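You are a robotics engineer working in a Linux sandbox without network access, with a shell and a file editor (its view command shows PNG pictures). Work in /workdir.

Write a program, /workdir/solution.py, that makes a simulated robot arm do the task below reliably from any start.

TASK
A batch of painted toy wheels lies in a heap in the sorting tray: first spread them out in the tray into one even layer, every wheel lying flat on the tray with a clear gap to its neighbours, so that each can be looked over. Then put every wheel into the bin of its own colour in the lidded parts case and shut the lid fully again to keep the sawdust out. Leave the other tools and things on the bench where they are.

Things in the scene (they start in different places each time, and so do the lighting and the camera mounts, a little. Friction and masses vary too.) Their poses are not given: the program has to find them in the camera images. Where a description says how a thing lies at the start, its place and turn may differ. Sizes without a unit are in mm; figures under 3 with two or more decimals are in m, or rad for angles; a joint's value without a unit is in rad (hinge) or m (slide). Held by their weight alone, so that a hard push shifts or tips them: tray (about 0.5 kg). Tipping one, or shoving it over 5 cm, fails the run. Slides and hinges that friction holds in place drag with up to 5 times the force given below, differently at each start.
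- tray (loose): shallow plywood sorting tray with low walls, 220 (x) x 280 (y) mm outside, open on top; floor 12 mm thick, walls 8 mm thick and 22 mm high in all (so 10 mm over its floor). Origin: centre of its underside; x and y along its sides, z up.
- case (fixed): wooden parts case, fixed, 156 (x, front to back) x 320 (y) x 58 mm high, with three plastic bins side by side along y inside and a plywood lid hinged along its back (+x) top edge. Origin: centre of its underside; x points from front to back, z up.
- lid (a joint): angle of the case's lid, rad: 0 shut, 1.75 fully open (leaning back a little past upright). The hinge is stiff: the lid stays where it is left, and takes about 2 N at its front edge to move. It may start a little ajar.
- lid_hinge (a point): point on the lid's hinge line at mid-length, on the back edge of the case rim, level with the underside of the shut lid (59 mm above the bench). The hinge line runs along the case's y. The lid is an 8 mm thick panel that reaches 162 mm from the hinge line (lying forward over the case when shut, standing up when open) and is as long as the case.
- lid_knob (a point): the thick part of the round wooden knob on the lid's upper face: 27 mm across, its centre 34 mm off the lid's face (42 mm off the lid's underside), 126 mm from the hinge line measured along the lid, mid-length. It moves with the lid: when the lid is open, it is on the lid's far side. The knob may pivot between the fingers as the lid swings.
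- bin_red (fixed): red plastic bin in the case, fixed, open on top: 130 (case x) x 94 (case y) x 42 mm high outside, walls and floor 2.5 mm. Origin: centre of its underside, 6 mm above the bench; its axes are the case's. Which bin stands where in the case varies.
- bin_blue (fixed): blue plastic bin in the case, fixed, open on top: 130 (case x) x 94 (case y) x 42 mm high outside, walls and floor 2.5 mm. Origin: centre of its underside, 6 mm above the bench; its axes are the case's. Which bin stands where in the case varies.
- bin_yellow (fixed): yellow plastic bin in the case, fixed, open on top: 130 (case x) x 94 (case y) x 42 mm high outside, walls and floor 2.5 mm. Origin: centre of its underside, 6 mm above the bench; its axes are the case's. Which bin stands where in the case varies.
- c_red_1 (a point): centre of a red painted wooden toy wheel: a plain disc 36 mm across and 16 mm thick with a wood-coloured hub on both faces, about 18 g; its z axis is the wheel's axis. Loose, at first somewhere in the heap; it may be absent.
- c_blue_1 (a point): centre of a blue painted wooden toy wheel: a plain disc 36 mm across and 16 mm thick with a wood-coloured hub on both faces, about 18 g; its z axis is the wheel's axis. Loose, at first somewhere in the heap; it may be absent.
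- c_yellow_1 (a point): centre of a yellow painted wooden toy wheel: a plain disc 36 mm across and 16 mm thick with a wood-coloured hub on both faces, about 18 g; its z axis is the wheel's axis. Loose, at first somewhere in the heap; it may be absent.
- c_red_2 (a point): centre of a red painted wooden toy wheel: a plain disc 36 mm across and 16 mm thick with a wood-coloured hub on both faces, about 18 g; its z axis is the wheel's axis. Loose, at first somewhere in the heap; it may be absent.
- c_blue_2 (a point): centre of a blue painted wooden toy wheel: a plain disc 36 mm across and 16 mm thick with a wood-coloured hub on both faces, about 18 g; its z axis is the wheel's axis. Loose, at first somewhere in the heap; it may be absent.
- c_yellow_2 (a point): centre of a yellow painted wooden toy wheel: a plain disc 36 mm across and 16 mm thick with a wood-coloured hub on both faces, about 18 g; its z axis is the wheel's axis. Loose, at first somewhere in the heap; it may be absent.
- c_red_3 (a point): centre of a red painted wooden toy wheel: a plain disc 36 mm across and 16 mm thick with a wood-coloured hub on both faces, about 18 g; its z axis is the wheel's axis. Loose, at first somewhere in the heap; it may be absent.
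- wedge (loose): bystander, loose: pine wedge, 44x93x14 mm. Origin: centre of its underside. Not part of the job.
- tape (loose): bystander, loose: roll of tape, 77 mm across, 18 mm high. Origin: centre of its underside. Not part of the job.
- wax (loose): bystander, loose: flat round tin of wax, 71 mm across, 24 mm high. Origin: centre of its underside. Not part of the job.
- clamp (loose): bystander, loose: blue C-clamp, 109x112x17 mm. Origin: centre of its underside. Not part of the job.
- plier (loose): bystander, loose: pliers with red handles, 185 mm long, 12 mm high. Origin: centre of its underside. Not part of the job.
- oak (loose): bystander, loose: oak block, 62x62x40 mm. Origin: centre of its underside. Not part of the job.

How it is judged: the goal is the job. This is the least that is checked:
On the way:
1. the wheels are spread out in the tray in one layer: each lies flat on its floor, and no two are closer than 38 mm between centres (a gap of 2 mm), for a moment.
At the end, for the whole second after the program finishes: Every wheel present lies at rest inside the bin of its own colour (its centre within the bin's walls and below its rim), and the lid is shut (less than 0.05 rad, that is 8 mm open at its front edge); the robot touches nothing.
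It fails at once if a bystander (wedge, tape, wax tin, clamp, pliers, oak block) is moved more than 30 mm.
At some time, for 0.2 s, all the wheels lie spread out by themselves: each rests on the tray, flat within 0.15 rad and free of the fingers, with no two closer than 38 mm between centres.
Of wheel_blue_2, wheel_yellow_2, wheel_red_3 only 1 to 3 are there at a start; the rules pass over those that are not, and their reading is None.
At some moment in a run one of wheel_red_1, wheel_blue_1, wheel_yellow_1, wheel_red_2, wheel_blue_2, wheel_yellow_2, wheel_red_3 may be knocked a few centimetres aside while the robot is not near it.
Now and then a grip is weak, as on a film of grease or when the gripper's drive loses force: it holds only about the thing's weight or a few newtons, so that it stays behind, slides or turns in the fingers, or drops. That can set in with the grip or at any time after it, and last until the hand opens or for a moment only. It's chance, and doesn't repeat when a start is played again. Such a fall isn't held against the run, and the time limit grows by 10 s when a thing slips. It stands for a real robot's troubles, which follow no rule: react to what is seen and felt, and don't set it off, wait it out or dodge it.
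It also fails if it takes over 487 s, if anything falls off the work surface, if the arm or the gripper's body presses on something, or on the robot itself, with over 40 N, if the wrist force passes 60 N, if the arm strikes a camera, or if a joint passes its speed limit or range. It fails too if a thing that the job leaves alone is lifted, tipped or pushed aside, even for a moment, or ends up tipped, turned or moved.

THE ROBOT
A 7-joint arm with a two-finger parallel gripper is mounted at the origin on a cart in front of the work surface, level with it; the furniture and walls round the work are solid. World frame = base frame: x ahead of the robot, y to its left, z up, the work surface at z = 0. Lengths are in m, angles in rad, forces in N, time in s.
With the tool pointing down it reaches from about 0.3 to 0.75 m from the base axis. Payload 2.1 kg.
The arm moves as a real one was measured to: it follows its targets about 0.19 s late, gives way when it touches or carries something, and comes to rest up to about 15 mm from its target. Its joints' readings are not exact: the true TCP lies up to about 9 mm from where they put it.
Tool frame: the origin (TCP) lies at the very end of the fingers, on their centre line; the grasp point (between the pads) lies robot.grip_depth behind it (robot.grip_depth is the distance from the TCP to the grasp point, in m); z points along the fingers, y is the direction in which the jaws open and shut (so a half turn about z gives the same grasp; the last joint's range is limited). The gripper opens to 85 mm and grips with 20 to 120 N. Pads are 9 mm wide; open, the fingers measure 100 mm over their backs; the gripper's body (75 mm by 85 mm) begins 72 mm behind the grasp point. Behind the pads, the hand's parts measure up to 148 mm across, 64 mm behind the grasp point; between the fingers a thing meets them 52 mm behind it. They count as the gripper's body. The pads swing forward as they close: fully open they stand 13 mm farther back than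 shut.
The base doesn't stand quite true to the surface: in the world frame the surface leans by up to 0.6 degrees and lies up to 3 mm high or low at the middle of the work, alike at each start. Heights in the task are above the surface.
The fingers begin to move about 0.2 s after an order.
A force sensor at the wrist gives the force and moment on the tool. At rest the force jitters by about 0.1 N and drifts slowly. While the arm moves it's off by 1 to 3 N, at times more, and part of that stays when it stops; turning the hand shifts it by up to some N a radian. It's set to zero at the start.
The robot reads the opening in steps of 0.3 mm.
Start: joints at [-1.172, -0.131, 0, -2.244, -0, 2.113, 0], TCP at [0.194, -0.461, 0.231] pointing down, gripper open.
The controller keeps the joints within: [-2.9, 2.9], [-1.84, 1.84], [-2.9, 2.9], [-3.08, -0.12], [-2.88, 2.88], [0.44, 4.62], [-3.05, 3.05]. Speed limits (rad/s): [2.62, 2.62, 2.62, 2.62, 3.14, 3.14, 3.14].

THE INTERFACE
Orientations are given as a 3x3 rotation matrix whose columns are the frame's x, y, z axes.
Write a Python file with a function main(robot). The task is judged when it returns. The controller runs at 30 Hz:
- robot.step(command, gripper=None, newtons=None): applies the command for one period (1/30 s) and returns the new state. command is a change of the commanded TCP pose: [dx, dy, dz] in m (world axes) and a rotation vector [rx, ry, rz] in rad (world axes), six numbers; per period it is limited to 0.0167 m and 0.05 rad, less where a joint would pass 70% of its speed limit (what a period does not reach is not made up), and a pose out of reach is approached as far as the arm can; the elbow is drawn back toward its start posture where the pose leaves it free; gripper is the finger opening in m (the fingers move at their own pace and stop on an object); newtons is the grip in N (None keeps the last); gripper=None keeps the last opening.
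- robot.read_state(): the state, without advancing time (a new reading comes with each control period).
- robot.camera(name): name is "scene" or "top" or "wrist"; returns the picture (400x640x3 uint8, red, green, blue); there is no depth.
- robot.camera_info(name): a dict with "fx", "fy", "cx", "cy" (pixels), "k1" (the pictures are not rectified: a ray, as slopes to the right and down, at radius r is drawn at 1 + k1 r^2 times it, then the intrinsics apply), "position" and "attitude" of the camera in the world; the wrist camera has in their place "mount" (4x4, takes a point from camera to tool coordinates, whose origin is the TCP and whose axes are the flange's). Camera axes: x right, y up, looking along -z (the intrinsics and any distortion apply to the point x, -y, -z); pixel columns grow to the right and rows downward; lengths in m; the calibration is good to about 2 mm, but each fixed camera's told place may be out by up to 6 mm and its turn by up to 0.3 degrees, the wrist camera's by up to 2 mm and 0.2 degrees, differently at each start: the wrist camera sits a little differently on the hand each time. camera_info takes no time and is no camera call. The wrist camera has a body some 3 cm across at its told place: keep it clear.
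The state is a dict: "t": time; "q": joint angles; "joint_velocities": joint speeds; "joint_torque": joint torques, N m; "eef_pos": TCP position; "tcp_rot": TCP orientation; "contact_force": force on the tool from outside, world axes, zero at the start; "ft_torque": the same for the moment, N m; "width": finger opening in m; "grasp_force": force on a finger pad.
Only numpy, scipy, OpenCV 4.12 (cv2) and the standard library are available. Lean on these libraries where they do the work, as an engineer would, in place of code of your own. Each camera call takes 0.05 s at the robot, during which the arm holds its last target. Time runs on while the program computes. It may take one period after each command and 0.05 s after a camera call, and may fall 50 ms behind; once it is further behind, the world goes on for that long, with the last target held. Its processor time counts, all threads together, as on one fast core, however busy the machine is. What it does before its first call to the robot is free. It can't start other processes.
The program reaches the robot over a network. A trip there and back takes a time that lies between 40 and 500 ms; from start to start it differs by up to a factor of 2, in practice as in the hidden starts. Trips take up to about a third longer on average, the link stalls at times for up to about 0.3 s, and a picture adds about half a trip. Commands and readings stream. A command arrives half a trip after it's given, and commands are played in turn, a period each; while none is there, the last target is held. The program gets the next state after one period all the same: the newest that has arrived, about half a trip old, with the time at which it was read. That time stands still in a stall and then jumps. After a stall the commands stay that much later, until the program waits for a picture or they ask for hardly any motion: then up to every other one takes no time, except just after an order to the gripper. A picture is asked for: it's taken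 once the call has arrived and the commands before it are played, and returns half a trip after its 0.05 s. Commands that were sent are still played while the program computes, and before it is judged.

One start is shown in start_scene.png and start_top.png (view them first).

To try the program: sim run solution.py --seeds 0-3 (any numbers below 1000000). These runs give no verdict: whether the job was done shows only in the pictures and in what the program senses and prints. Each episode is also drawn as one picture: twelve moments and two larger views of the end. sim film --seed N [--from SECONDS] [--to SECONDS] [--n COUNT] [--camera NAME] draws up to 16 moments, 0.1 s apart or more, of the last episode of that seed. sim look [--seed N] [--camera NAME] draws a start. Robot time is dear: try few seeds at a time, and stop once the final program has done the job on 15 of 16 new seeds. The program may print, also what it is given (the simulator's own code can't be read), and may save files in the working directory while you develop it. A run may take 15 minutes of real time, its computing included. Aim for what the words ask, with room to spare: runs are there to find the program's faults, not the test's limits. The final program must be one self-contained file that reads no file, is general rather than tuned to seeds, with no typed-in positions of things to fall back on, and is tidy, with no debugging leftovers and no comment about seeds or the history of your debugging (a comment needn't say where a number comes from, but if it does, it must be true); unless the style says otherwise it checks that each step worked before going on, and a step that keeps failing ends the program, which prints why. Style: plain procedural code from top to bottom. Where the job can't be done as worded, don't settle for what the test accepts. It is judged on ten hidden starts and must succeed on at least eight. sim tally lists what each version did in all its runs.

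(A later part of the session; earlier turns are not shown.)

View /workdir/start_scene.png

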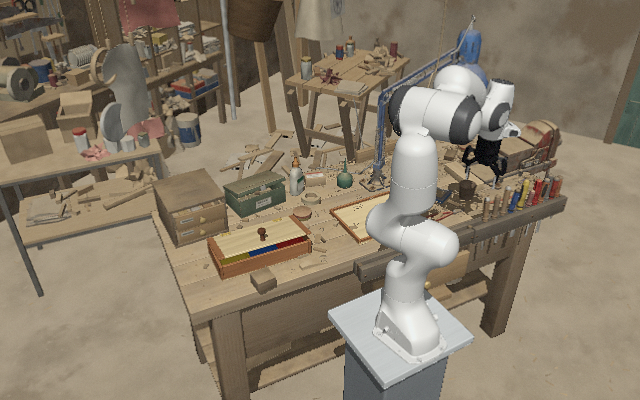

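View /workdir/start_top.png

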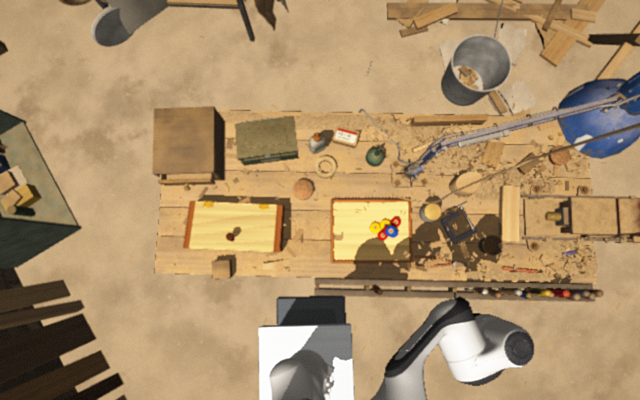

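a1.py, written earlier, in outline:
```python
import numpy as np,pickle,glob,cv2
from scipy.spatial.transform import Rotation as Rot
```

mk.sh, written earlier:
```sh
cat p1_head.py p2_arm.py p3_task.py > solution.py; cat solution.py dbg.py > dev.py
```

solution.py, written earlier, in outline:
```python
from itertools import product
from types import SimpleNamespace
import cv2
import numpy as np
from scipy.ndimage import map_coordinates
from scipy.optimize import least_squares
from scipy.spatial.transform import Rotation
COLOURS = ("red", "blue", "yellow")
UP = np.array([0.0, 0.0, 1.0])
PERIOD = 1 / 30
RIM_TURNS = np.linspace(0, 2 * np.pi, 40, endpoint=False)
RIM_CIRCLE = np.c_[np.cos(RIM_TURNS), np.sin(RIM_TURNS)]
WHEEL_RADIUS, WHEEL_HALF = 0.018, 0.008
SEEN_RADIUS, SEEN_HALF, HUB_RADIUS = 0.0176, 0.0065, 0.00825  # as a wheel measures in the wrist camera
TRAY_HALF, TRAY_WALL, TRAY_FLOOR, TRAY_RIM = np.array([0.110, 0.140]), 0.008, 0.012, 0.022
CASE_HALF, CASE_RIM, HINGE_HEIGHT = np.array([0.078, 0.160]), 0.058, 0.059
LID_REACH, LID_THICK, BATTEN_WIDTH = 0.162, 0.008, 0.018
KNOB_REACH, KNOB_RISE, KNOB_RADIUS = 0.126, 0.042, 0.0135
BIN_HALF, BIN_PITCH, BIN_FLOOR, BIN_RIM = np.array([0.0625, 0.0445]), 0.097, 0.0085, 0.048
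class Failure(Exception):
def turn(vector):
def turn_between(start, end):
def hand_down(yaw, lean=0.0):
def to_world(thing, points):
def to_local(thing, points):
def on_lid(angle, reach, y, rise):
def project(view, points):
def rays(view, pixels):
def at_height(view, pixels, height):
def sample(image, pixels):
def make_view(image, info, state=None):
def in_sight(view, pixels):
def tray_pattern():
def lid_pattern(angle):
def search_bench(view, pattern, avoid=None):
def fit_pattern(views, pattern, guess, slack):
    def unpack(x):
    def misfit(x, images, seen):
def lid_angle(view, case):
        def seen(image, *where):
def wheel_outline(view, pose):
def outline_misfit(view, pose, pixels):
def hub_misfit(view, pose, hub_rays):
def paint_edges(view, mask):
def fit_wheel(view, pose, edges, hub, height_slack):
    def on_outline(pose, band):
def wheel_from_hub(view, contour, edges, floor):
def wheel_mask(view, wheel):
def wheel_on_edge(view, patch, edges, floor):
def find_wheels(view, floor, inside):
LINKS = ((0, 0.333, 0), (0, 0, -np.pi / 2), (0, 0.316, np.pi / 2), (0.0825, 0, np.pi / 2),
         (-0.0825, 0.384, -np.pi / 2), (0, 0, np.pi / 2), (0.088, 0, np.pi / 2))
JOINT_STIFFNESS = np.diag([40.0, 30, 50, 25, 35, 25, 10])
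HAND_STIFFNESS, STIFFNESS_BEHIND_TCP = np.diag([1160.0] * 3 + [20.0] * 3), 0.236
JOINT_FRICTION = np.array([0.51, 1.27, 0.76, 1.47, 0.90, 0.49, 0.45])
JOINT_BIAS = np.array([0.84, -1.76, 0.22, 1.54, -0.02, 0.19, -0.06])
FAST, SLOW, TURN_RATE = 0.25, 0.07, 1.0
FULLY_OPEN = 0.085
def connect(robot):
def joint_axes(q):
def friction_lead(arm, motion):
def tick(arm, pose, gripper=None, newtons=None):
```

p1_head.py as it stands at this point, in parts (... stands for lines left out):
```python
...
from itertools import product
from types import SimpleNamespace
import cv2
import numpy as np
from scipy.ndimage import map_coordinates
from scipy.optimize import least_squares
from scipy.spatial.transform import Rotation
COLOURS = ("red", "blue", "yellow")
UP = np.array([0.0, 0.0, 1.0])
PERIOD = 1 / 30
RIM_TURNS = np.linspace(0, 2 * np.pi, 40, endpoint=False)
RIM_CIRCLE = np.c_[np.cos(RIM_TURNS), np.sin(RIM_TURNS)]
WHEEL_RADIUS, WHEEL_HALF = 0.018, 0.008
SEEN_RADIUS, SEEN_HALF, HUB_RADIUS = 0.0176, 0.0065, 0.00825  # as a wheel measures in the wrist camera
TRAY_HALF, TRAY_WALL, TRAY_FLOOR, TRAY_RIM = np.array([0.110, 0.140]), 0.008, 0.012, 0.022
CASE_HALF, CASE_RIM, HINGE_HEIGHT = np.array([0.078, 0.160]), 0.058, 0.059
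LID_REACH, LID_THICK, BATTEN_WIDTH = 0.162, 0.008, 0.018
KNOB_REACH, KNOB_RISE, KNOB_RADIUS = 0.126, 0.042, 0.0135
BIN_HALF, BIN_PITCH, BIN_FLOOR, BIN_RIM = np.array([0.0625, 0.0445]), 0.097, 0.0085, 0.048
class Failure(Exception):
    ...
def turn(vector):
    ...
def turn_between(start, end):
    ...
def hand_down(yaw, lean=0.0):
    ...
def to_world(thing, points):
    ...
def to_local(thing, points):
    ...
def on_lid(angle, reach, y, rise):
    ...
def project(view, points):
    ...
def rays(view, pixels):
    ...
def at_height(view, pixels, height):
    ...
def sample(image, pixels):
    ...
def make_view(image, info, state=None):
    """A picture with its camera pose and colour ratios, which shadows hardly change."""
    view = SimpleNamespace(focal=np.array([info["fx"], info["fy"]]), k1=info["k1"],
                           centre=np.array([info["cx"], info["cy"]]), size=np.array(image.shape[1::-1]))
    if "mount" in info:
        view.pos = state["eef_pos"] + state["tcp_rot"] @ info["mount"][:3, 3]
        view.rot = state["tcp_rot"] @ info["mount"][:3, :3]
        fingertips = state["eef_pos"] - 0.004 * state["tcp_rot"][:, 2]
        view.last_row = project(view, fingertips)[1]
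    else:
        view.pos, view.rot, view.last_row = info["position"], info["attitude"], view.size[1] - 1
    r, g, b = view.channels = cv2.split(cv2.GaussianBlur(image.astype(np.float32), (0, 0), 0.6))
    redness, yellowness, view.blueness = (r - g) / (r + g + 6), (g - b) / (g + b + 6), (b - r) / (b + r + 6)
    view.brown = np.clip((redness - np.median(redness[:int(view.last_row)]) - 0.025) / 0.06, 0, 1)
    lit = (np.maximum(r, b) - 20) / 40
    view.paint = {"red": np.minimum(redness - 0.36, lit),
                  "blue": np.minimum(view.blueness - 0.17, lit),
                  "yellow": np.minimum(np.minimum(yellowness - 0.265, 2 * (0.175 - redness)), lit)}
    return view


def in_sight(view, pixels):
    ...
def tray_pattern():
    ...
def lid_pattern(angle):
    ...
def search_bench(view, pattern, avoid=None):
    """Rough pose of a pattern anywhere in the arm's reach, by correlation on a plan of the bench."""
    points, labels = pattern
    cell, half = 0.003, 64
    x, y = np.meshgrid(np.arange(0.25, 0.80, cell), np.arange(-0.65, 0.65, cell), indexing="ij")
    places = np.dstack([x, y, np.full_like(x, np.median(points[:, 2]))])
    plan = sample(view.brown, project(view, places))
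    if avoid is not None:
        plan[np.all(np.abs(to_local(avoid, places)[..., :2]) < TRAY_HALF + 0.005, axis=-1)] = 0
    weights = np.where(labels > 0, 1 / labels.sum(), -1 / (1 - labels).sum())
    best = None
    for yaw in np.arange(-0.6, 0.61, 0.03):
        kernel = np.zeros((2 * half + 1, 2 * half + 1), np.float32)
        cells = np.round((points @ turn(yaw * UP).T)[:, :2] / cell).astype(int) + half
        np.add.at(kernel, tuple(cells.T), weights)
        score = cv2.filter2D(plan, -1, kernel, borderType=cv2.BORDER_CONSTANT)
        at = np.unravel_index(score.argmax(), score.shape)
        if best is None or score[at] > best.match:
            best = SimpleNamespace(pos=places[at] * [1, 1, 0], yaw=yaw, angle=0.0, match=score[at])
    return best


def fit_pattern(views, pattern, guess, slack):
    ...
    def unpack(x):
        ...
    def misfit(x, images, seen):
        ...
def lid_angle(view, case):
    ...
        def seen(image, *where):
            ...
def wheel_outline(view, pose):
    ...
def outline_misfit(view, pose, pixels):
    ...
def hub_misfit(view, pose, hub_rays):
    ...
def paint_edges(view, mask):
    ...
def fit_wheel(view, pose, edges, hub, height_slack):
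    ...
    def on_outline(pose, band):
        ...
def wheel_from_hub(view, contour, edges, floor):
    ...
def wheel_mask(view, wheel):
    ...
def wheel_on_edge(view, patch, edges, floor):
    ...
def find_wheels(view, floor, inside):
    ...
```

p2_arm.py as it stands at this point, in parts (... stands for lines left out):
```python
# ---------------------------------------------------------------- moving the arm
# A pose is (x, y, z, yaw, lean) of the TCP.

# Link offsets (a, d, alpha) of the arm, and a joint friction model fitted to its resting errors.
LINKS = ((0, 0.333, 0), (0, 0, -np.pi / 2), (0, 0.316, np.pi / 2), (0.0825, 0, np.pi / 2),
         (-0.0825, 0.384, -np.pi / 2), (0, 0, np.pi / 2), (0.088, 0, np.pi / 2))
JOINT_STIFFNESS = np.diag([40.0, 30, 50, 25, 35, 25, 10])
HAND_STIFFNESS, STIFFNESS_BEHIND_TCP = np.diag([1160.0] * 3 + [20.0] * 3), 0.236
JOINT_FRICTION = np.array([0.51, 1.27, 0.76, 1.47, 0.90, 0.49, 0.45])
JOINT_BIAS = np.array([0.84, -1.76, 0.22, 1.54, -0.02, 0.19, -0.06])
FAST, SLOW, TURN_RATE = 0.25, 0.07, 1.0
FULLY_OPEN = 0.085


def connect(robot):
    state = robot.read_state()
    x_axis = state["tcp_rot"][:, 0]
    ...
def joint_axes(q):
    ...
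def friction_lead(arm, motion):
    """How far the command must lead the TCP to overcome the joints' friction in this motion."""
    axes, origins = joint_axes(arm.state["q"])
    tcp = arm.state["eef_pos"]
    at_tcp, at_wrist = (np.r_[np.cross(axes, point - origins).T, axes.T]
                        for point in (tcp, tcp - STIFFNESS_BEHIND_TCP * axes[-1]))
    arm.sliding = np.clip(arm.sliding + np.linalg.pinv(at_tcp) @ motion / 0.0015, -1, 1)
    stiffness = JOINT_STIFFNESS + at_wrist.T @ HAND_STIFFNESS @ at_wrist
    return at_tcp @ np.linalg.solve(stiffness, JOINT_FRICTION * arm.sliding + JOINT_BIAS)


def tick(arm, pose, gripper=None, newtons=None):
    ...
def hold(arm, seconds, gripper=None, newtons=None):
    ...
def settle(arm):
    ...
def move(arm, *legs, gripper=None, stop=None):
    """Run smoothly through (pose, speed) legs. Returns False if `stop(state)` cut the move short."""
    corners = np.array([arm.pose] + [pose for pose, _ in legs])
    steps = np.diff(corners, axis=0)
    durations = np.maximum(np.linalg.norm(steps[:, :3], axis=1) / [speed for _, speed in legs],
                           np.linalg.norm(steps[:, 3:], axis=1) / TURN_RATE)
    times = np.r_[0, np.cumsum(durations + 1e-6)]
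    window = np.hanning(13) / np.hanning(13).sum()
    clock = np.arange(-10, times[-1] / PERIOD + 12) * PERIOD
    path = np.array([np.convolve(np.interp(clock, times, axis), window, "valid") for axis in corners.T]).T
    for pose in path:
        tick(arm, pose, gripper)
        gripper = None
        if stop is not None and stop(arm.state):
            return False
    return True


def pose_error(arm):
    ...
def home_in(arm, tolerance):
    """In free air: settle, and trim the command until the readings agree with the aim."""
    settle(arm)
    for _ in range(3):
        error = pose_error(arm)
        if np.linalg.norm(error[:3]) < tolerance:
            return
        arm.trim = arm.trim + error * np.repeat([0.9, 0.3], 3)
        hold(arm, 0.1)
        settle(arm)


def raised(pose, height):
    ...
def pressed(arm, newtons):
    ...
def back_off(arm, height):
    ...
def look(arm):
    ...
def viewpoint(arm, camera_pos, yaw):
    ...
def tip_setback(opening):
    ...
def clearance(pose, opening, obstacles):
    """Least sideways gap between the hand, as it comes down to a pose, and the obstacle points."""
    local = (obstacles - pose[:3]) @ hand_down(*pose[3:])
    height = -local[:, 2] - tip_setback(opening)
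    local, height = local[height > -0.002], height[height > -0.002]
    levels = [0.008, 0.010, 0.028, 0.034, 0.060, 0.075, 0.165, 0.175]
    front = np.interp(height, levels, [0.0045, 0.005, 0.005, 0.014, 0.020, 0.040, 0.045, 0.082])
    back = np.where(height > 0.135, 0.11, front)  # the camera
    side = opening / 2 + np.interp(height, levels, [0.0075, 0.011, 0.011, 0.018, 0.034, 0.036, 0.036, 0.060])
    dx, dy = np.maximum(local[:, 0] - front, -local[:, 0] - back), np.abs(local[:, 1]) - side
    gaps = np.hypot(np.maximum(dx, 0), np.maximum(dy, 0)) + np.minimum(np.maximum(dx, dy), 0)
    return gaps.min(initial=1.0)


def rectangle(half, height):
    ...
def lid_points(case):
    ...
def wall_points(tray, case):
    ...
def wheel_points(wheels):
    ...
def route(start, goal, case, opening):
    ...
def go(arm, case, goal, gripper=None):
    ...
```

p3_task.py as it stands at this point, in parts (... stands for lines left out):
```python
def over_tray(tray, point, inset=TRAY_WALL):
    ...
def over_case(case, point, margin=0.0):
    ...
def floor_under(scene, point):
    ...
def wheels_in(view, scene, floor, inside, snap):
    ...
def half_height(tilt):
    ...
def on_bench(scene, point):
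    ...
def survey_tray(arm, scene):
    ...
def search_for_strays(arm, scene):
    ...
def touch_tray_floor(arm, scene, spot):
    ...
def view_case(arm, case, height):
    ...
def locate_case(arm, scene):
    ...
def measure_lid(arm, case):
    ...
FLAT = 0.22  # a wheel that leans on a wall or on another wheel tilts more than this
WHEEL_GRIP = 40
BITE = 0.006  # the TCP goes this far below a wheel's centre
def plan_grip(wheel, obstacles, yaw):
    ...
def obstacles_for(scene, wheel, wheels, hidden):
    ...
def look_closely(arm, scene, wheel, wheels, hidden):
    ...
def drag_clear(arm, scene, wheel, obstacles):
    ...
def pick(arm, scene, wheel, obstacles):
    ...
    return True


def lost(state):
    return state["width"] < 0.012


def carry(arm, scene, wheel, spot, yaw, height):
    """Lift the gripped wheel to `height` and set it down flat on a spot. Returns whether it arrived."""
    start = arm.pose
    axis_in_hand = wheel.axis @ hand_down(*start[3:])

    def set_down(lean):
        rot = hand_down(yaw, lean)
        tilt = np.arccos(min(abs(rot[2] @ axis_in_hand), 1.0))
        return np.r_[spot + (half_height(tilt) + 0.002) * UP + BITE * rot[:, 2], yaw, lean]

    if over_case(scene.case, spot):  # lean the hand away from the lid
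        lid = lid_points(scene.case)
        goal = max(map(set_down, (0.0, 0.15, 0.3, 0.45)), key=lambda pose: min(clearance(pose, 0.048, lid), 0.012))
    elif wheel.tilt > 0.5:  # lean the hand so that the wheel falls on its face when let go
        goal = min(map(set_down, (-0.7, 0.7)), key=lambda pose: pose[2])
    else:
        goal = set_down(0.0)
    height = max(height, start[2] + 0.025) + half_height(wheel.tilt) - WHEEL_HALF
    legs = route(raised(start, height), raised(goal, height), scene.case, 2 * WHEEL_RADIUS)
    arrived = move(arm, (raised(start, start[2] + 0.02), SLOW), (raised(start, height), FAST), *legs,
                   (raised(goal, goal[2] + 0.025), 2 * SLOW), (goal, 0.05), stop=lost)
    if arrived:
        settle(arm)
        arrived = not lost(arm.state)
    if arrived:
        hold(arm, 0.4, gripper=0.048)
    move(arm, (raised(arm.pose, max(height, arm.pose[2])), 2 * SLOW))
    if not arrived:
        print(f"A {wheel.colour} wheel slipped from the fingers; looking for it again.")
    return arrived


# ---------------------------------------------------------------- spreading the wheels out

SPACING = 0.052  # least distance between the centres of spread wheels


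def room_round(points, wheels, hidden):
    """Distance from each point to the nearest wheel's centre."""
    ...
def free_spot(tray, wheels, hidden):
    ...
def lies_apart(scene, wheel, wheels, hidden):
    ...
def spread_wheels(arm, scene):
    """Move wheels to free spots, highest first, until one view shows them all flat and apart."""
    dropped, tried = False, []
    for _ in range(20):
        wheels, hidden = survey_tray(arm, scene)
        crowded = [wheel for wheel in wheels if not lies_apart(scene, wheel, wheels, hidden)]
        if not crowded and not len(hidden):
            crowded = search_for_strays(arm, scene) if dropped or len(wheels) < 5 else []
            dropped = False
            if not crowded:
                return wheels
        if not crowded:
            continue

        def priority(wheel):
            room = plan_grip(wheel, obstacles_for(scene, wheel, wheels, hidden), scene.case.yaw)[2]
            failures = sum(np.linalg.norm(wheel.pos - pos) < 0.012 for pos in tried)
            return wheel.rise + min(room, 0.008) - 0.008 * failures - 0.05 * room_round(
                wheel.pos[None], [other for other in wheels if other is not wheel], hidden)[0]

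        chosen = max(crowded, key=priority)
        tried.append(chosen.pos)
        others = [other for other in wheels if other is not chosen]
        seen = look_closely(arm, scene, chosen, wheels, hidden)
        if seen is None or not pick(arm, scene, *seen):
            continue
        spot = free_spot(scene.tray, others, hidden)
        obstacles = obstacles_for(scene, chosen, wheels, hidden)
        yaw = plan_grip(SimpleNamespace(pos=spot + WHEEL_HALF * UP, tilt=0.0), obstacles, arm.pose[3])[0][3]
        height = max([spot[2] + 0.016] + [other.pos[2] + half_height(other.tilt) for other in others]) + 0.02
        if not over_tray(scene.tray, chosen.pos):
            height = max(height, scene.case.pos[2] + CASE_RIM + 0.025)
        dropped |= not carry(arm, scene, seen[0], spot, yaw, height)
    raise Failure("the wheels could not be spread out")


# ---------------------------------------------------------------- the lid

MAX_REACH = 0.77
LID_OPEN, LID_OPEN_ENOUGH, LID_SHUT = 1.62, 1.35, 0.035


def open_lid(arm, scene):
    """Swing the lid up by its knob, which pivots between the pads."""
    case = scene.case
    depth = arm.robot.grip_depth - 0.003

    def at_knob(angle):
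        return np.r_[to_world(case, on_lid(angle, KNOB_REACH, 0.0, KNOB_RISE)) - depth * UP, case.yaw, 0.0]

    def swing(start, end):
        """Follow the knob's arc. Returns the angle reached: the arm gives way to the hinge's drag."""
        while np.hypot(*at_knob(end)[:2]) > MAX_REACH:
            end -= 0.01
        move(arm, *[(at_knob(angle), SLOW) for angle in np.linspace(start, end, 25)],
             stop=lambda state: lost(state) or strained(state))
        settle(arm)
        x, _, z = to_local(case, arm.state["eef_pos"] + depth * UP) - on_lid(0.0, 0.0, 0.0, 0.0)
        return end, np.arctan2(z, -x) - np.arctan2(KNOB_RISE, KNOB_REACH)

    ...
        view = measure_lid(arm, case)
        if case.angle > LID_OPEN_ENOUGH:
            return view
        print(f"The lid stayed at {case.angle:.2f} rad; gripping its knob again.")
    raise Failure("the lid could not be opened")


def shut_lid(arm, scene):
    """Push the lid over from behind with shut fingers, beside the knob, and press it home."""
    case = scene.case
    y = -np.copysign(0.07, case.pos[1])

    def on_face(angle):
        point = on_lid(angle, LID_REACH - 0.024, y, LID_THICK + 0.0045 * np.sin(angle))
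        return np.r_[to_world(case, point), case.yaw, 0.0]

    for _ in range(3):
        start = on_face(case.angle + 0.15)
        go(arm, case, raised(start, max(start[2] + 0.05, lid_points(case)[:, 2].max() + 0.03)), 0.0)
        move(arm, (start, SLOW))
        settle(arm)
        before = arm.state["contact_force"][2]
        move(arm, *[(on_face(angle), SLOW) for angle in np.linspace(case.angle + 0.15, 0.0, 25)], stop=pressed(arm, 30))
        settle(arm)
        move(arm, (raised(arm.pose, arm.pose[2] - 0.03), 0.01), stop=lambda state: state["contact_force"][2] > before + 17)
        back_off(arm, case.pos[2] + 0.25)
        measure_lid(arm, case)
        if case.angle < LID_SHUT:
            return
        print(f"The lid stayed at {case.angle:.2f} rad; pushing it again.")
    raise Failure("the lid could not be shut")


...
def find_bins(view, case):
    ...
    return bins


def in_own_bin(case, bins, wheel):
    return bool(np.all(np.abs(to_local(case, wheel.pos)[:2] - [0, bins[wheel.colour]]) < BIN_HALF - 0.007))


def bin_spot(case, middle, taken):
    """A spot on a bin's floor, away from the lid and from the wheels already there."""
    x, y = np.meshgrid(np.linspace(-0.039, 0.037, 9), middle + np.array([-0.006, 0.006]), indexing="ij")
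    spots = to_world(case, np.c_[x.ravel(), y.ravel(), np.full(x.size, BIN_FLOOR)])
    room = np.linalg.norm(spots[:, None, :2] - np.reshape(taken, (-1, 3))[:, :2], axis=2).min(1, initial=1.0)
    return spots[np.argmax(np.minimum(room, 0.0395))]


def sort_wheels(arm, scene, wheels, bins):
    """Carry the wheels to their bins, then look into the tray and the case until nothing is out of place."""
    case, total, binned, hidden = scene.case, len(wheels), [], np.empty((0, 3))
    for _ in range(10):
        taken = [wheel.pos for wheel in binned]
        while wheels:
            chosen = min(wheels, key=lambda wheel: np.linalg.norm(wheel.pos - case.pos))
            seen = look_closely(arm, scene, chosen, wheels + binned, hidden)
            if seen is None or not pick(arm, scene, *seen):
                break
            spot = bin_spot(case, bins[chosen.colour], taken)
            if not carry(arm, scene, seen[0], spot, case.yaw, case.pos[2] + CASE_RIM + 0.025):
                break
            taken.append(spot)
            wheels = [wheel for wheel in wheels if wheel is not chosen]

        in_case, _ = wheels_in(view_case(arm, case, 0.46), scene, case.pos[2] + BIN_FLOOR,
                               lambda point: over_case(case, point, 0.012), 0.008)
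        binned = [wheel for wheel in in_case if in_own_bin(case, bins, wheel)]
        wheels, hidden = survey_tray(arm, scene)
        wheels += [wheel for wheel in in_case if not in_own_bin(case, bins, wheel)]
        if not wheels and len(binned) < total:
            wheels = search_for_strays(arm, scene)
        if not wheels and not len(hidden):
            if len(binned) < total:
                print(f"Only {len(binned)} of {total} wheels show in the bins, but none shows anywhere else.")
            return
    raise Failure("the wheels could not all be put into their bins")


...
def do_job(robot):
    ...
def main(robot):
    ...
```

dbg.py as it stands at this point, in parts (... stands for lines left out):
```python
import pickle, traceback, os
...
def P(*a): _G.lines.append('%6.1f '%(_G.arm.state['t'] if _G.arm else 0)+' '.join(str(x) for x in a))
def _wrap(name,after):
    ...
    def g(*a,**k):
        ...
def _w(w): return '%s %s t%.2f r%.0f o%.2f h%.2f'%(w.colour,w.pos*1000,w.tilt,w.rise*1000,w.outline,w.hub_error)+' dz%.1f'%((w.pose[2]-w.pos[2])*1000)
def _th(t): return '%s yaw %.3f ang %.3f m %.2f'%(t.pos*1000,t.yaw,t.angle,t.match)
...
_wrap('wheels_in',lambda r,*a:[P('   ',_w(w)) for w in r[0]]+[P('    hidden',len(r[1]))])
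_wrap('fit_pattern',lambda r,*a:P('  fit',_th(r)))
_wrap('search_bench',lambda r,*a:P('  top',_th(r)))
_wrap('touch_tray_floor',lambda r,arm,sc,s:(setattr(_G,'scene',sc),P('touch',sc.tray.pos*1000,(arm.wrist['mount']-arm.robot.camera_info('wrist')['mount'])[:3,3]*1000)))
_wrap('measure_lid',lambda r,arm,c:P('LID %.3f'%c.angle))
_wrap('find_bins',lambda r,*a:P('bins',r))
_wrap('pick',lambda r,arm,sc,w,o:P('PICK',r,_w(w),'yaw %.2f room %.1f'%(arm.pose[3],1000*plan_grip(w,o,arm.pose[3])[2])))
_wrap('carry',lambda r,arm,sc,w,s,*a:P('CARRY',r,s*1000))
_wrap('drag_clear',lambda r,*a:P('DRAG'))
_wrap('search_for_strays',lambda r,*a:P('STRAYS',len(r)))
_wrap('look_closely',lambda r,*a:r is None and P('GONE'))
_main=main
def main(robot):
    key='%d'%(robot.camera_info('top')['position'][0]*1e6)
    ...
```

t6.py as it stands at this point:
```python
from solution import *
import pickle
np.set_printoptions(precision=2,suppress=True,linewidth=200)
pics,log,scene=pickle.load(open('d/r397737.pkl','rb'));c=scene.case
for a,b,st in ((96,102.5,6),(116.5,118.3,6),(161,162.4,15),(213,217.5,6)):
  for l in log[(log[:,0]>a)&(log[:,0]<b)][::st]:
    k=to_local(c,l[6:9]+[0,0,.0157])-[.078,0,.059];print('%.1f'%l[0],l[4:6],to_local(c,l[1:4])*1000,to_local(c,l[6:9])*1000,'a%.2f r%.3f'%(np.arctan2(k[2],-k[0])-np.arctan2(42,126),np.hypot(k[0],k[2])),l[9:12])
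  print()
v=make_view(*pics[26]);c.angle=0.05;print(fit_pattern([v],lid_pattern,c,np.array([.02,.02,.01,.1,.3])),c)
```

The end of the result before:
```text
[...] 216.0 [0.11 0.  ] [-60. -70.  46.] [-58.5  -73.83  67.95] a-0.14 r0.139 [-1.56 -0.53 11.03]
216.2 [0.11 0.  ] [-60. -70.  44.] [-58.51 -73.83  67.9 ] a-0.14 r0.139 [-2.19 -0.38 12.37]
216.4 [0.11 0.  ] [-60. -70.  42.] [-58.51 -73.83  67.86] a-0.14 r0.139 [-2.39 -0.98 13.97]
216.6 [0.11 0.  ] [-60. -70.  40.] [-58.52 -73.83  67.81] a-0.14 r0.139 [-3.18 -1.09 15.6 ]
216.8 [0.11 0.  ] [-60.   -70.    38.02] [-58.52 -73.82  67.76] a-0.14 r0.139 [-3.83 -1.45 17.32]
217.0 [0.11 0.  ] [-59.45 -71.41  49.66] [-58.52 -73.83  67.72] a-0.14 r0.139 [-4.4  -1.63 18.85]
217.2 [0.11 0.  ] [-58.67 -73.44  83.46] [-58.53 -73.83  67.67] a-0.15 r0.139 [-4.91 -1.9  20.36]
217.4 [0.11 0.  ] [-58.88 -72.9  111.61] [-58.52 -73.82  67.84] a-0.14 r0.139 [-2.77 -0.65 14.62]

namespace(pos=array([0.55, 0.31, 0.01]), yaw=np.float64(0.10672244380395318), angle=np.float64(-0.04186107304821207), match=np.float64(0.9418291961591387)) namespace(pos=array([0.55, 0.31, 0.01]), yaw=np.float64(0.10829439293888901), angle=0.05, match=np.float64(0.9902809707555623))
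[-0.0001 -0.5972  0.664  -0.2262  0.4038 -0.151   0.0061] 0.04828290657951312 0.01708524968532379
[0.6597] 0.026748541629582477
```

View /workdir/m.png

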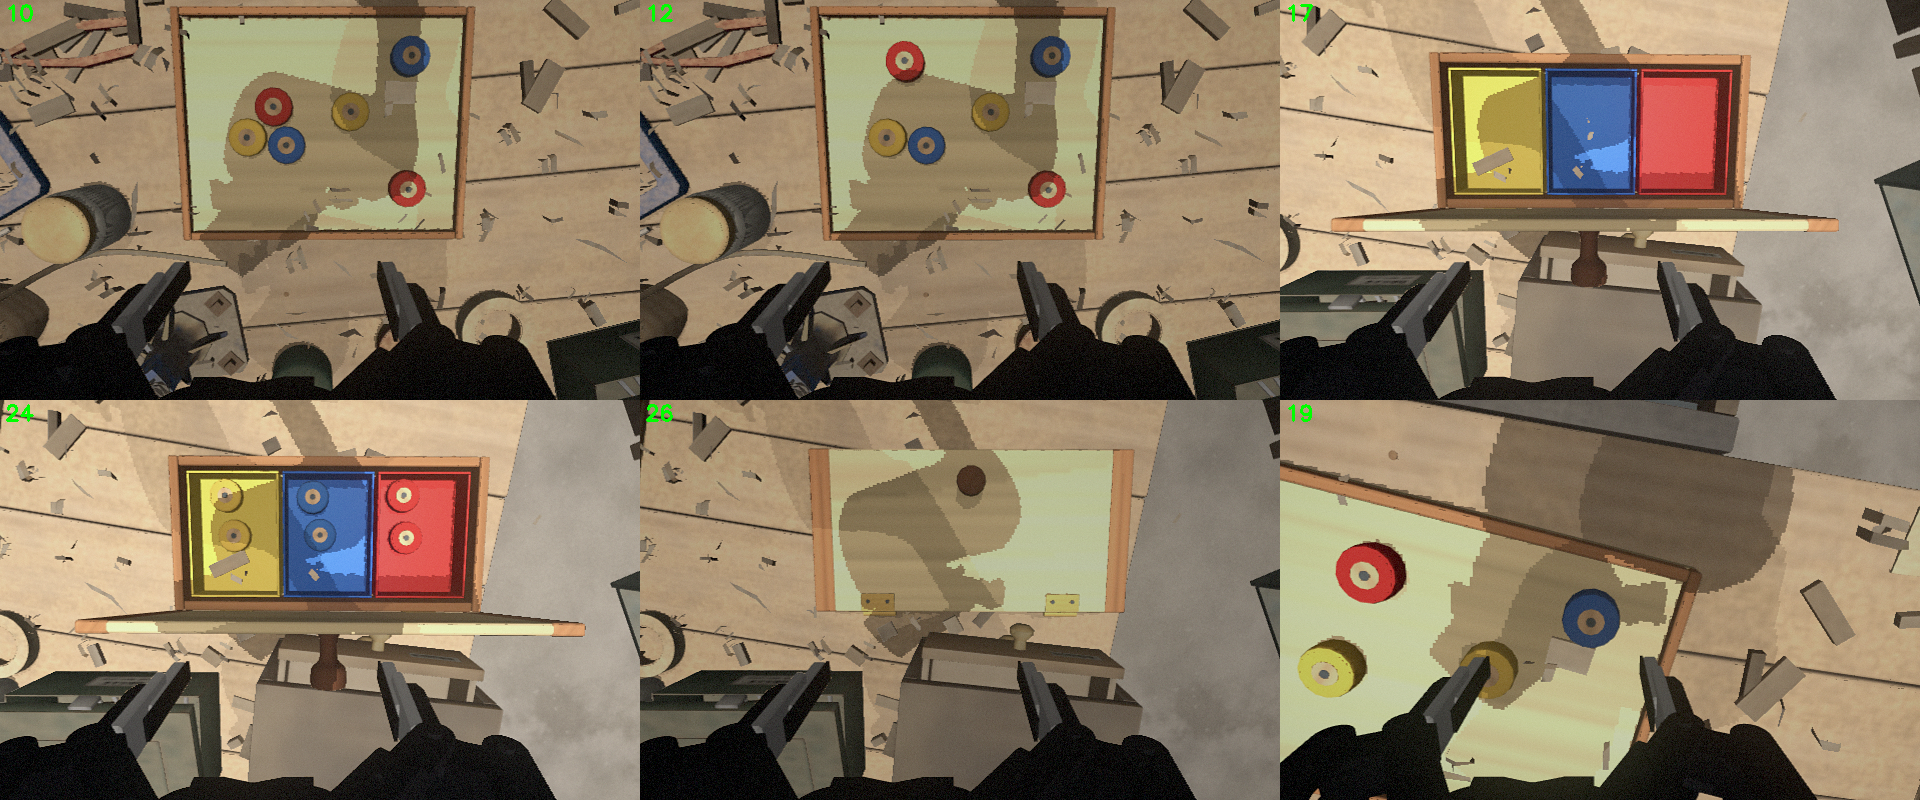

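```bash
cd /workdir; mkdir -p tops; for s in $(seq 26 95); do f=$(sim look --seed $s --camera top | awk '{print $2}'); cp $f tops/$s.png; done; for s in 0 1 2 3 4 5; do cp pics/look_$((s+1)).png tops/$s.png; done; for s in $(seq 6 25); do cp pics/look_$((2*s-4)).png tops/$s.png; done
cat > t7.py <<'E'
from solution import *
import pickle
inf,top,_,_=pickle.load(open('d/e2_459034.pkl','rb'))
sift=cv2.SIFT_create();m=np.zeros((400,640),np.uint8);m[100:300,150:600]=1
k0,d0=sift.detectAndCompute(cv2.cvtColor(top,cv2.COLOR_RGB2GRAY),m);R=[]
for s in range(96):
    im=cv2.imread(f'tops/{s}.png')[...,::-1].copy();k,d=sift.detectAndCompute(cv2.cvtColor(im,cv2.COLOR_RGB2GRAY),None)
    g=[a for a,b in cv2.BFMatcher().knnMatch(d0,d,2) if a.distance<.8*b.distance]
    H,_=cv2.estimateAffine2D(np.float32([k[a.trainIdx].pt for a in g]),np.float32([k0[a.queryIdx].pt for a in g]),ransacReprojThreshold=1.5)
    v=make_view(cv2.warpAffine(im,H,(640,400),borderMode=cv2.BORDER_REPLICATE),inf['top']);t=search_bench(v,tray_pattern());c=search_bench(v,lid_pattern(.1),t)
    kn=to_local(c,[.615,.378,0]);R.append([s,*t.pos[:2],t.yaw,t.match,*c.pos[:2],c.yaw,c.match,kn[0]-.078,kn[1],np.hypot(*to_world(c,[.11,0,0])[:2])])
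np.set_printoptions(precision=3,suppress=True,linewidth=200);R=np.array(R);print(R.min(0));print(R.max(0));print(R[np.argsort(R[:,9])][:22]);print(R[np.argsort(R[:,8])][:4]);print(R[np.argsort(-R[:,11])][:4])
E
python3 t7.py
```

```bash
cd /workdir; cat > a5.py <<'E'
from a1 import *
from scipy.optimize import least_squares
logs=[pickle.load(open('d/e3.pkl','rb'))[0]]+[pickle.load(open(f,'rb'))[3] for f in glob.glob('d/e2*')]
pre=[]
for log in logs:
    for i in range(1,len(log)):
        p,R,s=log[i];T,Z,O=fk(s['q']);J=np.vstack([np.cross(Z,s['eef_pos']-O).T,Z.T])
        mo=np.r_[p-log[i-1][0],Rot.from_matrix(R@log[i-1][1].T).as_rotvec()]
        rest=i>23 and np.allclose(p,log[i-23][0]) and np.allclose(R,log[i-23][1]) and (i==len(log)-1 or not np.allclose(p,log[i+1][0]) or not np.allclose(R,log[i+1][1]))
        e=np.r_[s['eef_pos']-p,Rot.from_matrix(s['tcp_rot']@R.T).as_rotvec()]
        pre.append((np.linalg.pinv(J)@mo,np.linalg.svd(J)[2][-1],s['q'],(J,e,T,Z,O) if rest else None))
W=np.array([1000]*3+[200]*3)
def model(x,d):
    (J,e,T,Z,O),sg=d
    Jf=np.vstack([np.cross(Z,T[:3,3]+T[:3,2]*x[16]-O).T,Z.T])
    K=np.diag(np.array([40,30,50,25,35,25,10.]))+Jf.T@np.diag([x[14]]*3+[x[15]]*3)@Jf
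    return -J@np.linalg.solve(K,x[:7]*sg+x[7:14])-e
x0=np.array([0.51,1.27,0.76,1.47,0.90,0.49,0.45,0.84,-1.76,0.22,1.54,-0.02,0.19,-0.06,1160,20,.0626])
for k,db,eps in ((0,0,.0015),(0,0,.01),(.66,.03,.0015),(.66,0,.0015),(.66,0,.01),(.66,.02,.01),(.66,.02,.02),(.66,.05,.01)):
    sg=np.zeros(7);D=[]
    for dq,n,q,r in pre:
        sg=np.clip(sg+(dq-n*n[2]*k/30*(q[2]-np.clip(q[2],-db,db)))/eps,-1,1)
        if r:D.append((r,sg))
    r=least_squares(lambda x:np.concatenate([model(x,d)*W for d in D]),x0,loss='soft_l1',x_scale='jac')
    print(k,db,eps,np.sqrt(np.mean([model(x0,d)**2 for d in D],0))*1000,np.sqrt(np.mean([model(r.x,d)**2 for d in D],0))*1000);print('    ',np.round(r.x,2))
E
python3 a5.py
```

```text
[ 0.     0.43  -0.239 -0.15   0.191  0.484 -0.434 -0.21   0.251 -0.184  0.042  0.619]
[95.     0.532  0.367  0.15   0.807  0.721  0.343  0.09   0.522  0.059  0.812  0.938]
[[17.     0.442  0.367 -0.06   0.191  0.721 -0.434  0.     0.251 -0.184  0.812  0.938]
 [81.     0.481 -0.239  0.03   0.759  0.529  0.142 -0.15   0.475 -0.028  0.246  0.65 ]
 [ 0.     0.448 -0.176 -0.15   0.733  0.556  0.154 -0.03   0.506 -0.026  0.226  0.683]
 [ 9.     0.517 -0.185  0.06   0.576  0.562  0.175  0.06   0.442 -0.013  0.199  0.696]
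 [ 6.     0.448 -0.137 -0.03   0.702  0.526  0.193 -0.12   0.43  -0.012  0.194  0.66 ]
 [23.     0.514 -0.152 -0.12   0.647  0.535  0.298 -0.12   0.429 -0.008  0.089  0.704]
 [24.     0.472 -0.209  0.     0.786  0.508  0.178 -0.15   0.494 -0.002  0.214  0.638]
 [ 4.     0.466 -0.2   -0.15   0.638  0.541  0.322  0.06   0.483 -0.001  0.051  0.729]
 [93.     0.517 -0.08  -0.03   0.602  0.532  0.298 -0.06   0.343  0.     0.085  0.705]
 [70.     0.454 -0.08   0.15   0.59   0.526  0.319 -0.15   0.428  0.001  0.072  0.703]
 [ 5.     0.439 -0.173 -0.06   0.52   0.505  0.184 -0.15   0.461  0.002  0.208  0.636]
 [77.     0.484 -0.077 -0.06   0.254  0.526  0.307 -0.12   0.348  0.002  0.081  0.7  ]
 [62.     0.466 -0.128 -0.12   0.686  0.535  0.25   0.     0.398  0.002  0.128  0.692]
 [39.     0.481 -0.137 -0.06   0.505  0.526  0.31  -0.12   0.328  0.002  0.078  0.701]
 [72.     0.514 -0.206 -0.12   0.665  0.526  0.313 -0.12   0.449  0.003  0.075  0.702]
 [52.     0.457 -0.137 -0.15   0.6    0.511  0.208 -0.12   0.466  0.005  0.181  0.65 ]
 [ 2.     0.499 -0.122 -0.12   0.634  0.508  0.229 -0.15   0.451  0.006  0.163  0.652]
 [38.     0.508 -0.158  0.03   0.638  0.529  0.313 -0.03   0.374  0.006  0.068  0.71 ]
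 [67.     0.457 -0.167 -0.09   0.234  0.526  0.301 -0.06   0.36   0.006  0.082  0.701]
 [66.     0.52  -0.092  0.03   0.495  0.529  0.256  0.     0.345  0.008  0.122  0.688]
 [79.     0.52  -0.2   -0.15   0.396  0.514  0.142 -0.06   0.341  0.009  0.242  0.638]
 [37.     0.514 -0.146  0.06   0.614  0.514  0.28  -0.12   0.431  0.011  0.109  0.678]]
[[17.     0.442  0.367 -0.06   0.191  0.721 -0.434  0.     0.251 -0.184  0.812  0.938]
 [43.     0.499 -0.08   0.06   0.436  0.502  0.301 -0.06   0.267  0.03   0.084  0.679]
 [35.     0.49  -0.11   0.12   0.344  0.493  0.292  0.09   0.283  0.051  0.075  0.674]
 [26.     0.496 -0.188  0.06   0.528  0.499  0.283 -0.09   0.285  0.029  0.105  0.667]]
[[17.     0.442  0.367 -0.06   0.191  0.721 -0.434  0.     0.251 -0.184  0.812  0.938]
 [ 4.     0.466 -0.2   -0.15   0.638  0.541  0.322  0.06   0.483 -0.001  0.051  0.729]
 [91.     0.499 -0.101 -0.06   0.556  0.526  0.325  0.06   0.483  0.014  0.048  0.717]
 [61.     0.508 -0.119 -0.03   0.69   0.523  0.325  0.     0.395  0.014  0.053  0.712]]
```

```text
0 0 0.0015 [ 1.4916  1.8508  1.4601  6.7077 10.8089  4.7202] [1.4915 1.6215 1.1471 6.0932 9.3128 4.6544]
     [  0.12   0.86   0.41   1.16   0.74   0.46   0.44   0.48  -1.92   0.41   1.44  -0.01   0.26  -0.04 973.32  20.89   0.05]
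0 0 0.01 [ 1.1975  1.7627  1.2967  6.2282 10.7635  4.2405] [1.1873 1.5224 1.1003 5.849  9.5317 4.2212]
     [   0.19    1.04    0.46    1.24    0.74    0.46    0.42    0.44   -1.97    0.51    1.5    -0.02    0.25   -0.04 1045.62   19.73    0.05]
0.66 0.03 0.0015 [ 1.6898  2.6341  1.5559 10.4566 13.1525  9.3338] [ 1.6708  2.217   1.24    9.4604 10.0886  8.886 ]
     [   0.72    0.99    1.2     1.74    0.47    0.28    0.2     0.9    -2.9     1.01    2.03   -0.01    0.37   -0.   1537.66    3.96    0.02]
0.66 0 0.0015 [ 1.7253  3.2615  1.5734 12.4417 14.1072 10.4797] [ 1.6735  2.3342  1.24   10.3904 10.3673  9.9388]
     [   1.11    0.86    2.34    1.59    0.52    0.28    0.21    0.95   -2.79    1.37    1.91   -0.04    0.35    0.01 1452.21    2.45    0.02]
0.66 0 0.01 [ 1.4018  1.6948  1.2851  7.1682 11.8292  5.6173] [1.2842 1.4759 1.139  7.0537 9.9448 5.304 ]
     [   0.93    1.26    1.3     1.6     0.66    0.35    0.3     0.81   -2.48    0.84    1.85    0.04    0.3    -0.02 1383.67    9.41    0.03]
0.66 0.02 0.01 [ 1.3066  1.5148  1.2921  6.7243 11.1401  5.121 ] [1.2546 1.4191 1.1344 6.7438 9.6131 4.8364]
     [   0.84    1.22    0.7     1.51    0.7     0.37    0.32    0.79   -2.37    0.5     1.76    0.03    0.3    -0.03 1304.63   11.32    0.04]
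0.66 0.02 0.02 [1.2112 1.4436 1.0928 5.6608 8.0571 3.6092] [1.2119 1.3075 1.0384 5.5616 7.5066 3.4809]
     [  0.47   0.97   0.26   1.2    0.83   0.47   0.41   0.5   -1.5    0.22   1.26   0.05   0.16  -0.04 828.97  16.69   0.07]
0.66 0.05 0.01 [ 1.2487  1.5185  1.2983  6.7858 10.6176  4.7047] [1.2245 1.4292 1.1216 6.5884 9.3672 4.5548]
     [   0.69    1.16    0.31    1.41    0.73    0.41    0.37    0.76   -2.24    0.09    1.69    0.04    0.29   -0.04 1220.88   15.35    0.04]
```

```bash
cd /workdir; python3 - <<'E'
s=open('p1_head.py').read()
s=s.replace("""    view.brown = np.clip((redness - np.median(redness[:int(view.last_row)]) - 0.025) / 0.06, 0, 1)
""","""    bare_wood = np.percentile(redness[:int(view.last_row)], 55)
    view.redness, view.brown = redness, np.clip((redness - max(bare_wood, 0.07) - 0.025) / 0.06, 0, 1)
""")
s=s.replace("""    plan = sample(view.brown, project(view, places))
    if avoid is not None:
        plan[np.all(np.abs(to_local(avoid, places)[..., :2]) < TRAY_HALF + 0.005, axis=-1)] = 0
""","""    plan = sample(view.redness, project(view, places))
    plan = np.clip((plan - np.median(plan)) / 0.1, -0.5, 1)
    if avoid is not None:
        plan[np.all(np.abs(to_local(avoid, places)[..., :2]) < TRAY_HALF + 0.005, axis=-1)] = 0
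""")
open('p1_head.py','w').write(s)

s=open('p2_arm.py').read()
s=s.replace("np.diag([1160.0] * 3 + [20.0] * 3), 0.236","np.diag([830.0] * 3 + [16.7] * 3), 0.23")
s=s.replace("[0.51, 1.27, 0.76, 1.47, 0.90, 0.49, 0.45]","[0.47, 0.97, 0.26, 1.20, 0.83, 0.47, 0.41]").replace("[0.84, -1.76, 0.22, 1.54, -0.02, 0.19, -0.06]","[0.50, -1.50, 0.22, 1.26, 0.05, 0.16, -0.04]")
s=s.replace("""    arm.sliding = np.clip(arm.sliding + np.linalg.pinv(at_tcp) @ motion / 0.0015, -1, 1)
""","""    swivel, elbow = np.linalg.svd(at_tcp)[2][-1], arm.state["q"][2]
    drift = -ELBOW_RETURN * PERIOD * swivel * swivel[2] * (elbow - np.clip(elbow, -0.025, 0.025))
    arm.sliding = np.clip(arm.sliding + (np.linalg.pinv(at_tcp) @ motion + drift) / 0.003, -1, 1)
""").replace("FAST, SLOW,","ELBOW_RETURN = 0.66  # 1/s, at which the controller draws joint 3 back to zero\nFAST, SLOW,")
s=s.replace("""        arm.trim = arm.trim + error * np.repeat([0.9, 0.3], 3)
        hold(arm, 0.1)
""","""        arm.trim = arm.trim + 0.9 * error * np.repeat([1, 0], 3)
""").replace("""    times = np.r_[0, np.cumsum""","""    if np.linalg.norm(steps[:, :2], axis=1).sum() > 0.05:
        arm.trim = np.zeros(6)  # a trim holds only near the place where it was found
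    times = np.r_[0, np.cumsum""")
s=s.replace("0.075, 0.165, 0.175]","0.075, 0.170, 0.180]").replace("0.040, 0.045, 0.082]","0.040, 0.045, 0.105]")
open('p2_arm.py','w').write(s)

s=open('p3_task.py').read()
a=s.index("def carry(");b=s.index("# ---------------------------------------------------------------- spreading")
s=s[:a]+'''def set_down(wheel, grip, spot, yaw, lean):
    """The pose that holds a wheel, taken at pose `grip`, just over a spot."""
    rot = hand_down(yaw, lean)
    tilt = np.arccos(min(abs(rot[2] @ (wheel.axis @ hand_down(*grip[3:]))), 1.0))
    return np.r_[spot + (half_height(tilt) + 0.002) * UP + BITE * rot[:, 2], yaw, lean]


def carry(arm, scene, wheel, goal, height):
    """Carry the gripped wheel at `height` and let it go at the goal pose. Returns whether it arrived."""
    start = arm.pose
    height = max(height, start[2] + 0.025) + half_height(wheel.tilt) - WHEEL_HALF
    legs = [(raised(start, start[2] + 0.02), SLOW), (raised(start, height), FAST),
            *route(raised(start, height), raised(goal, height), scene.case, 2 * WHEEL_RADIUS)]
    arrived = move(arm, *legs, (raised(goal, height - 0.015), SLOW), stop=lost)
    if arrived:
        home_in(arm, 0.004)
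        blocked = pressed(arm, 8)
        move(arm, (goal, 0.06), stop=lambda state: lost(state) or blocked(state))
        settle(arm)
        arrived = not lost(arm.state)
    if arrived:
        hold(arm, 0.4, gripper=0.046)
    else:
        print(f"A {wheel.colour} wheel slipped from the fingers; looking for it again.")
    move(arm, (raised(arm.pose, max(height, arm.pose[2])), 2 * SLOW))
    return arrived


'''+s[b:]
s=s.replace("""        dropped |= not carry(arm, scene, seen[0], spot, yaw, height)""","""        leans = (-0.7, 0.7) if seen[0].tilt > 0.6 else (0.0,)  # so that a steep wheel falls on its face
        goal = min((set_down(seen[0], arm.pose, spot, yaw, lean) for lean in leans), key=lambda pose: pose[2])
        dropped |= not carry(arm, scene, seen[0], goal, height)""")
a=s.index("def bin_spot");b=s.index("def sort_wheels")
s=s[:a]+'''def plan_binning(scene, wheel, grip, middle, taken):
    """A spot in a bin and the pose for it: hand clear of the lid and walls, beside earlier wheels if it can be."""
    case, walls = scene.case, wall_points(scene.tray, scene.case)
    walls = walls[np.linalg.norm(walls[:, :2] - to_world(case, [0, middle, 0])[:2], axis=1) < 0.15]
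    plans = []
    for x, y, lean in product(np.linspace(-0.036, 0.036, 7), (-0.005, 0.005), (0.0, 0.15, 0.3, 0.45)):
        spot = to_world(case, [x, middle + y, BIN_FLOOR])
        under = [other[2] for other in taken if np.linalg.norm((other - spot)[:2]) < 2 * WHEEL_RADIUS + 0.0005]
        pose = set_down(wheel, grip, spot + 2 * WHEEL_HALF * bool(under) * UP, case.yaw, lean)
        room = min(clearance(pose, 0.046, walls), 0.006)
        plans.append((room - 0.003 * bool(under) - 0.01 * x - 0.001 * lean, spot, pose))
    return max(plans, key=lambda plan: plan[0])[1:]


'''+s[b:]
s=s.replace("""            spot = bin_spot(case, bins[chosen.colour], taken)
            if not carry(arm, scene, seen[0], spot, case.yaw, case.pos[2] + CASE_RIM + 0.025):""","""            spot, goal = plan_binning(scene, seen[0], arm.pose, bins[chosen.colour], taken)
            if not carry(arm, scene, seen[0], goal, case.pos[2] + CASE_RIM + 0.03):""")
s=s.replace("LID_OPEN, LID_OPEN_ENOUGH, LID_SHUT = 1.62, 1.35, 0.035","LID_OPEN, LID_OPEN_ENOUGH, LID_SHUT = 1.62, 1.4, 0.035")
a=s.index("    def swing(start, end)");b=s.index("def shut_lid")
s=s[:a]+'''    def swing(start, end, speed, newtons):
        """Follow the knob's arc. Returns the angles aimed at and reached: the arm gives way to the hinge."""
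        while np.hypot(*at_knob(end)[:2]) > MAX_REACH:
            end -= 0.01
        strained = pressed(arm, newtons)
        move(arm, *[(at_knob(angle), speed) for angle in np.linspace(start, end, 25)],
             stop=lambda state: lost(state) or strained(state))
        settle(arm)
        return angle_at(arm.pose[:3]), angle_at(arm.state["eef_pos"])

    for _ in range(6):
        pose = at_knob(case.angle)
        move(arm, (raised(pose, max(pose[2] + 0.07, min(arm.pose[2], 0.25))), FAST),
             (raised(pose, pose[2] + 0.03), 2 * SLOW), gripper=0.06)
        home_in(arm, 0.003)
        move(arm, (pose, 0.05), stop=pressed(arm, 10))
        home_in(arm, 0.003)
        hold(arm, 0.7, gripper=0.0, newtons=80)
        aimed, reached = swing(case.angle, LID_OPEN - 0.1, SLOW, 25)
        if not lost(arm.state):
            aimed, reached = swing(aimed, aimed + min(LID_OPEN - reached, 0.35), 0.025, 5)
        held = not lost(arm.state)
        if held:
            move(arm, (at_knob(reached), SLOW))
        hold(arm, 0.5, gripper=0.06)
        back_off(arm, max(arm.pose[2] + 0.06, case.pos[2] + 0.25))
        view = measure_lid(arm, case)
        at_a_stop = held and abs(case.angle - reached) < 0.15  # things behind the case may stop the lid early
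        if case.angle > (LID_OPEN_ENOUGH - 0.25 if at_a_stop else LID_OPEN_ENOUGH):
            return view
        print(f"The lid stayed at {case.angle:.2f} rad; gripping its knob again.")
    raise Failure("the lid could not be opened")


'''+s[b:]
s=s.replace('''    def swing(start''','''    def angle_at(tcp):
        x, _, z = to_local(case, tcp + depth * UP) - on_lid(0.0, 0.0, 0.0, 0.0)
        return np.arctan2(z, -x) - np.arctan2(KNOB_RISE, KNOB_REACH)

    def swing(start''')
s=s.replace("""        move(arm, (raised(arm.pose, arm.pose[2] - 0.03), 0.01), stop=lambda state: state["contact_force"][2] > before + 17)
        back_off(arm, case.pos[2] + 0.25)
        measure_lid(arm, case)
        if case.angle < LID_SHUT:
            return
""","""        seated = not move(arm, (raised(arm.pose, arm.pose[2] - 0.04), 0.012),
                          stop=lambda state: state["contact_force"][2] > before + 17)
        felt = (arm.state["eef_pos"][2] - on_face(0.0)[2]) / push_reach
        back_off(arm, case.pos[2] + 0.25)
        measure_lid(arm, case)
        if seated and felt < LID_SHUT and case.angle < 2 * LID_SHUT:
            return
""").replace("LID_REACH - 0.024, y,","push_reach, y,").replace("    y = -np.copysign(0.07, case.pos[1])","    y, push_reach = -np.copysign(0.07, case.pos[1]), LID_REACH - 0.024")
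open('p3_task.py','w').write(s)
s=open('dbg.py').read()
s=s.replace("P('CARRY',r,s*1000)","P('CARRY',r,s[:3]*1000,'lean %.2f'%s[4])")
open('dbg.py','w').write(s)
E
sh mk.sh; python3 t7.py | grep -v '^ \[' ; cat > t8.py <<'E'
from solution import *
import pickle,sys
pics,log,scene=pickle.load(open('d/r397737.pkl','rb'));o=[]
for k,c,u,v in ((10,'red',406,188),(12,'red',265,60),(12,'blue',410,56),(12,'yellow',350,111)):
    V=make_view(*pics[k]);P,N=paint_edges(V,(V.paint[c]>0).astype(np.uint8));im=cv2.resize(cv2.convertScaleAbs(pics[k][0][v-25:v+25,u-25:u+25],alpha=1.3),None,fx=9,fy=9,interpolation=cv2.INTER_NEAREST)
    for p in P: cv2.circle(im,tuple(((p-[u-25,v-25]+.5)*9).astype(int).tolist()),2,(0,255,0),-1)
    o.append(im)
cv2.imwrite('m.png',np.hstack(o)[...,::-1])
E
python3 t8.py
```

View /workdir/m.png

```text
[ 0.     0.43  -0.239 -0.15   0.544  0.484  0.139 -0.21   0.33  -0.029  0.042  0.618]
[95.     0.532 -0.032  0.15   0.973  0.562  0.34   0.09   0.77   0.059  0.249  0.729]
[[81.     0.481 -0.239  0.03   0.72   0.529  0.139 -0.15   0.492 -0.029  0.249  0.649]
[[26.     0.496 -0.188  0.06   0.629  0.514  0.271 -0.18   0.33   0.002  0.123  0.671]
[[ 4.     0.466 -0.2   -0.15   0.949  0.541  0.322  0.06   0.714 -0.001  0.051  0.729]
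```

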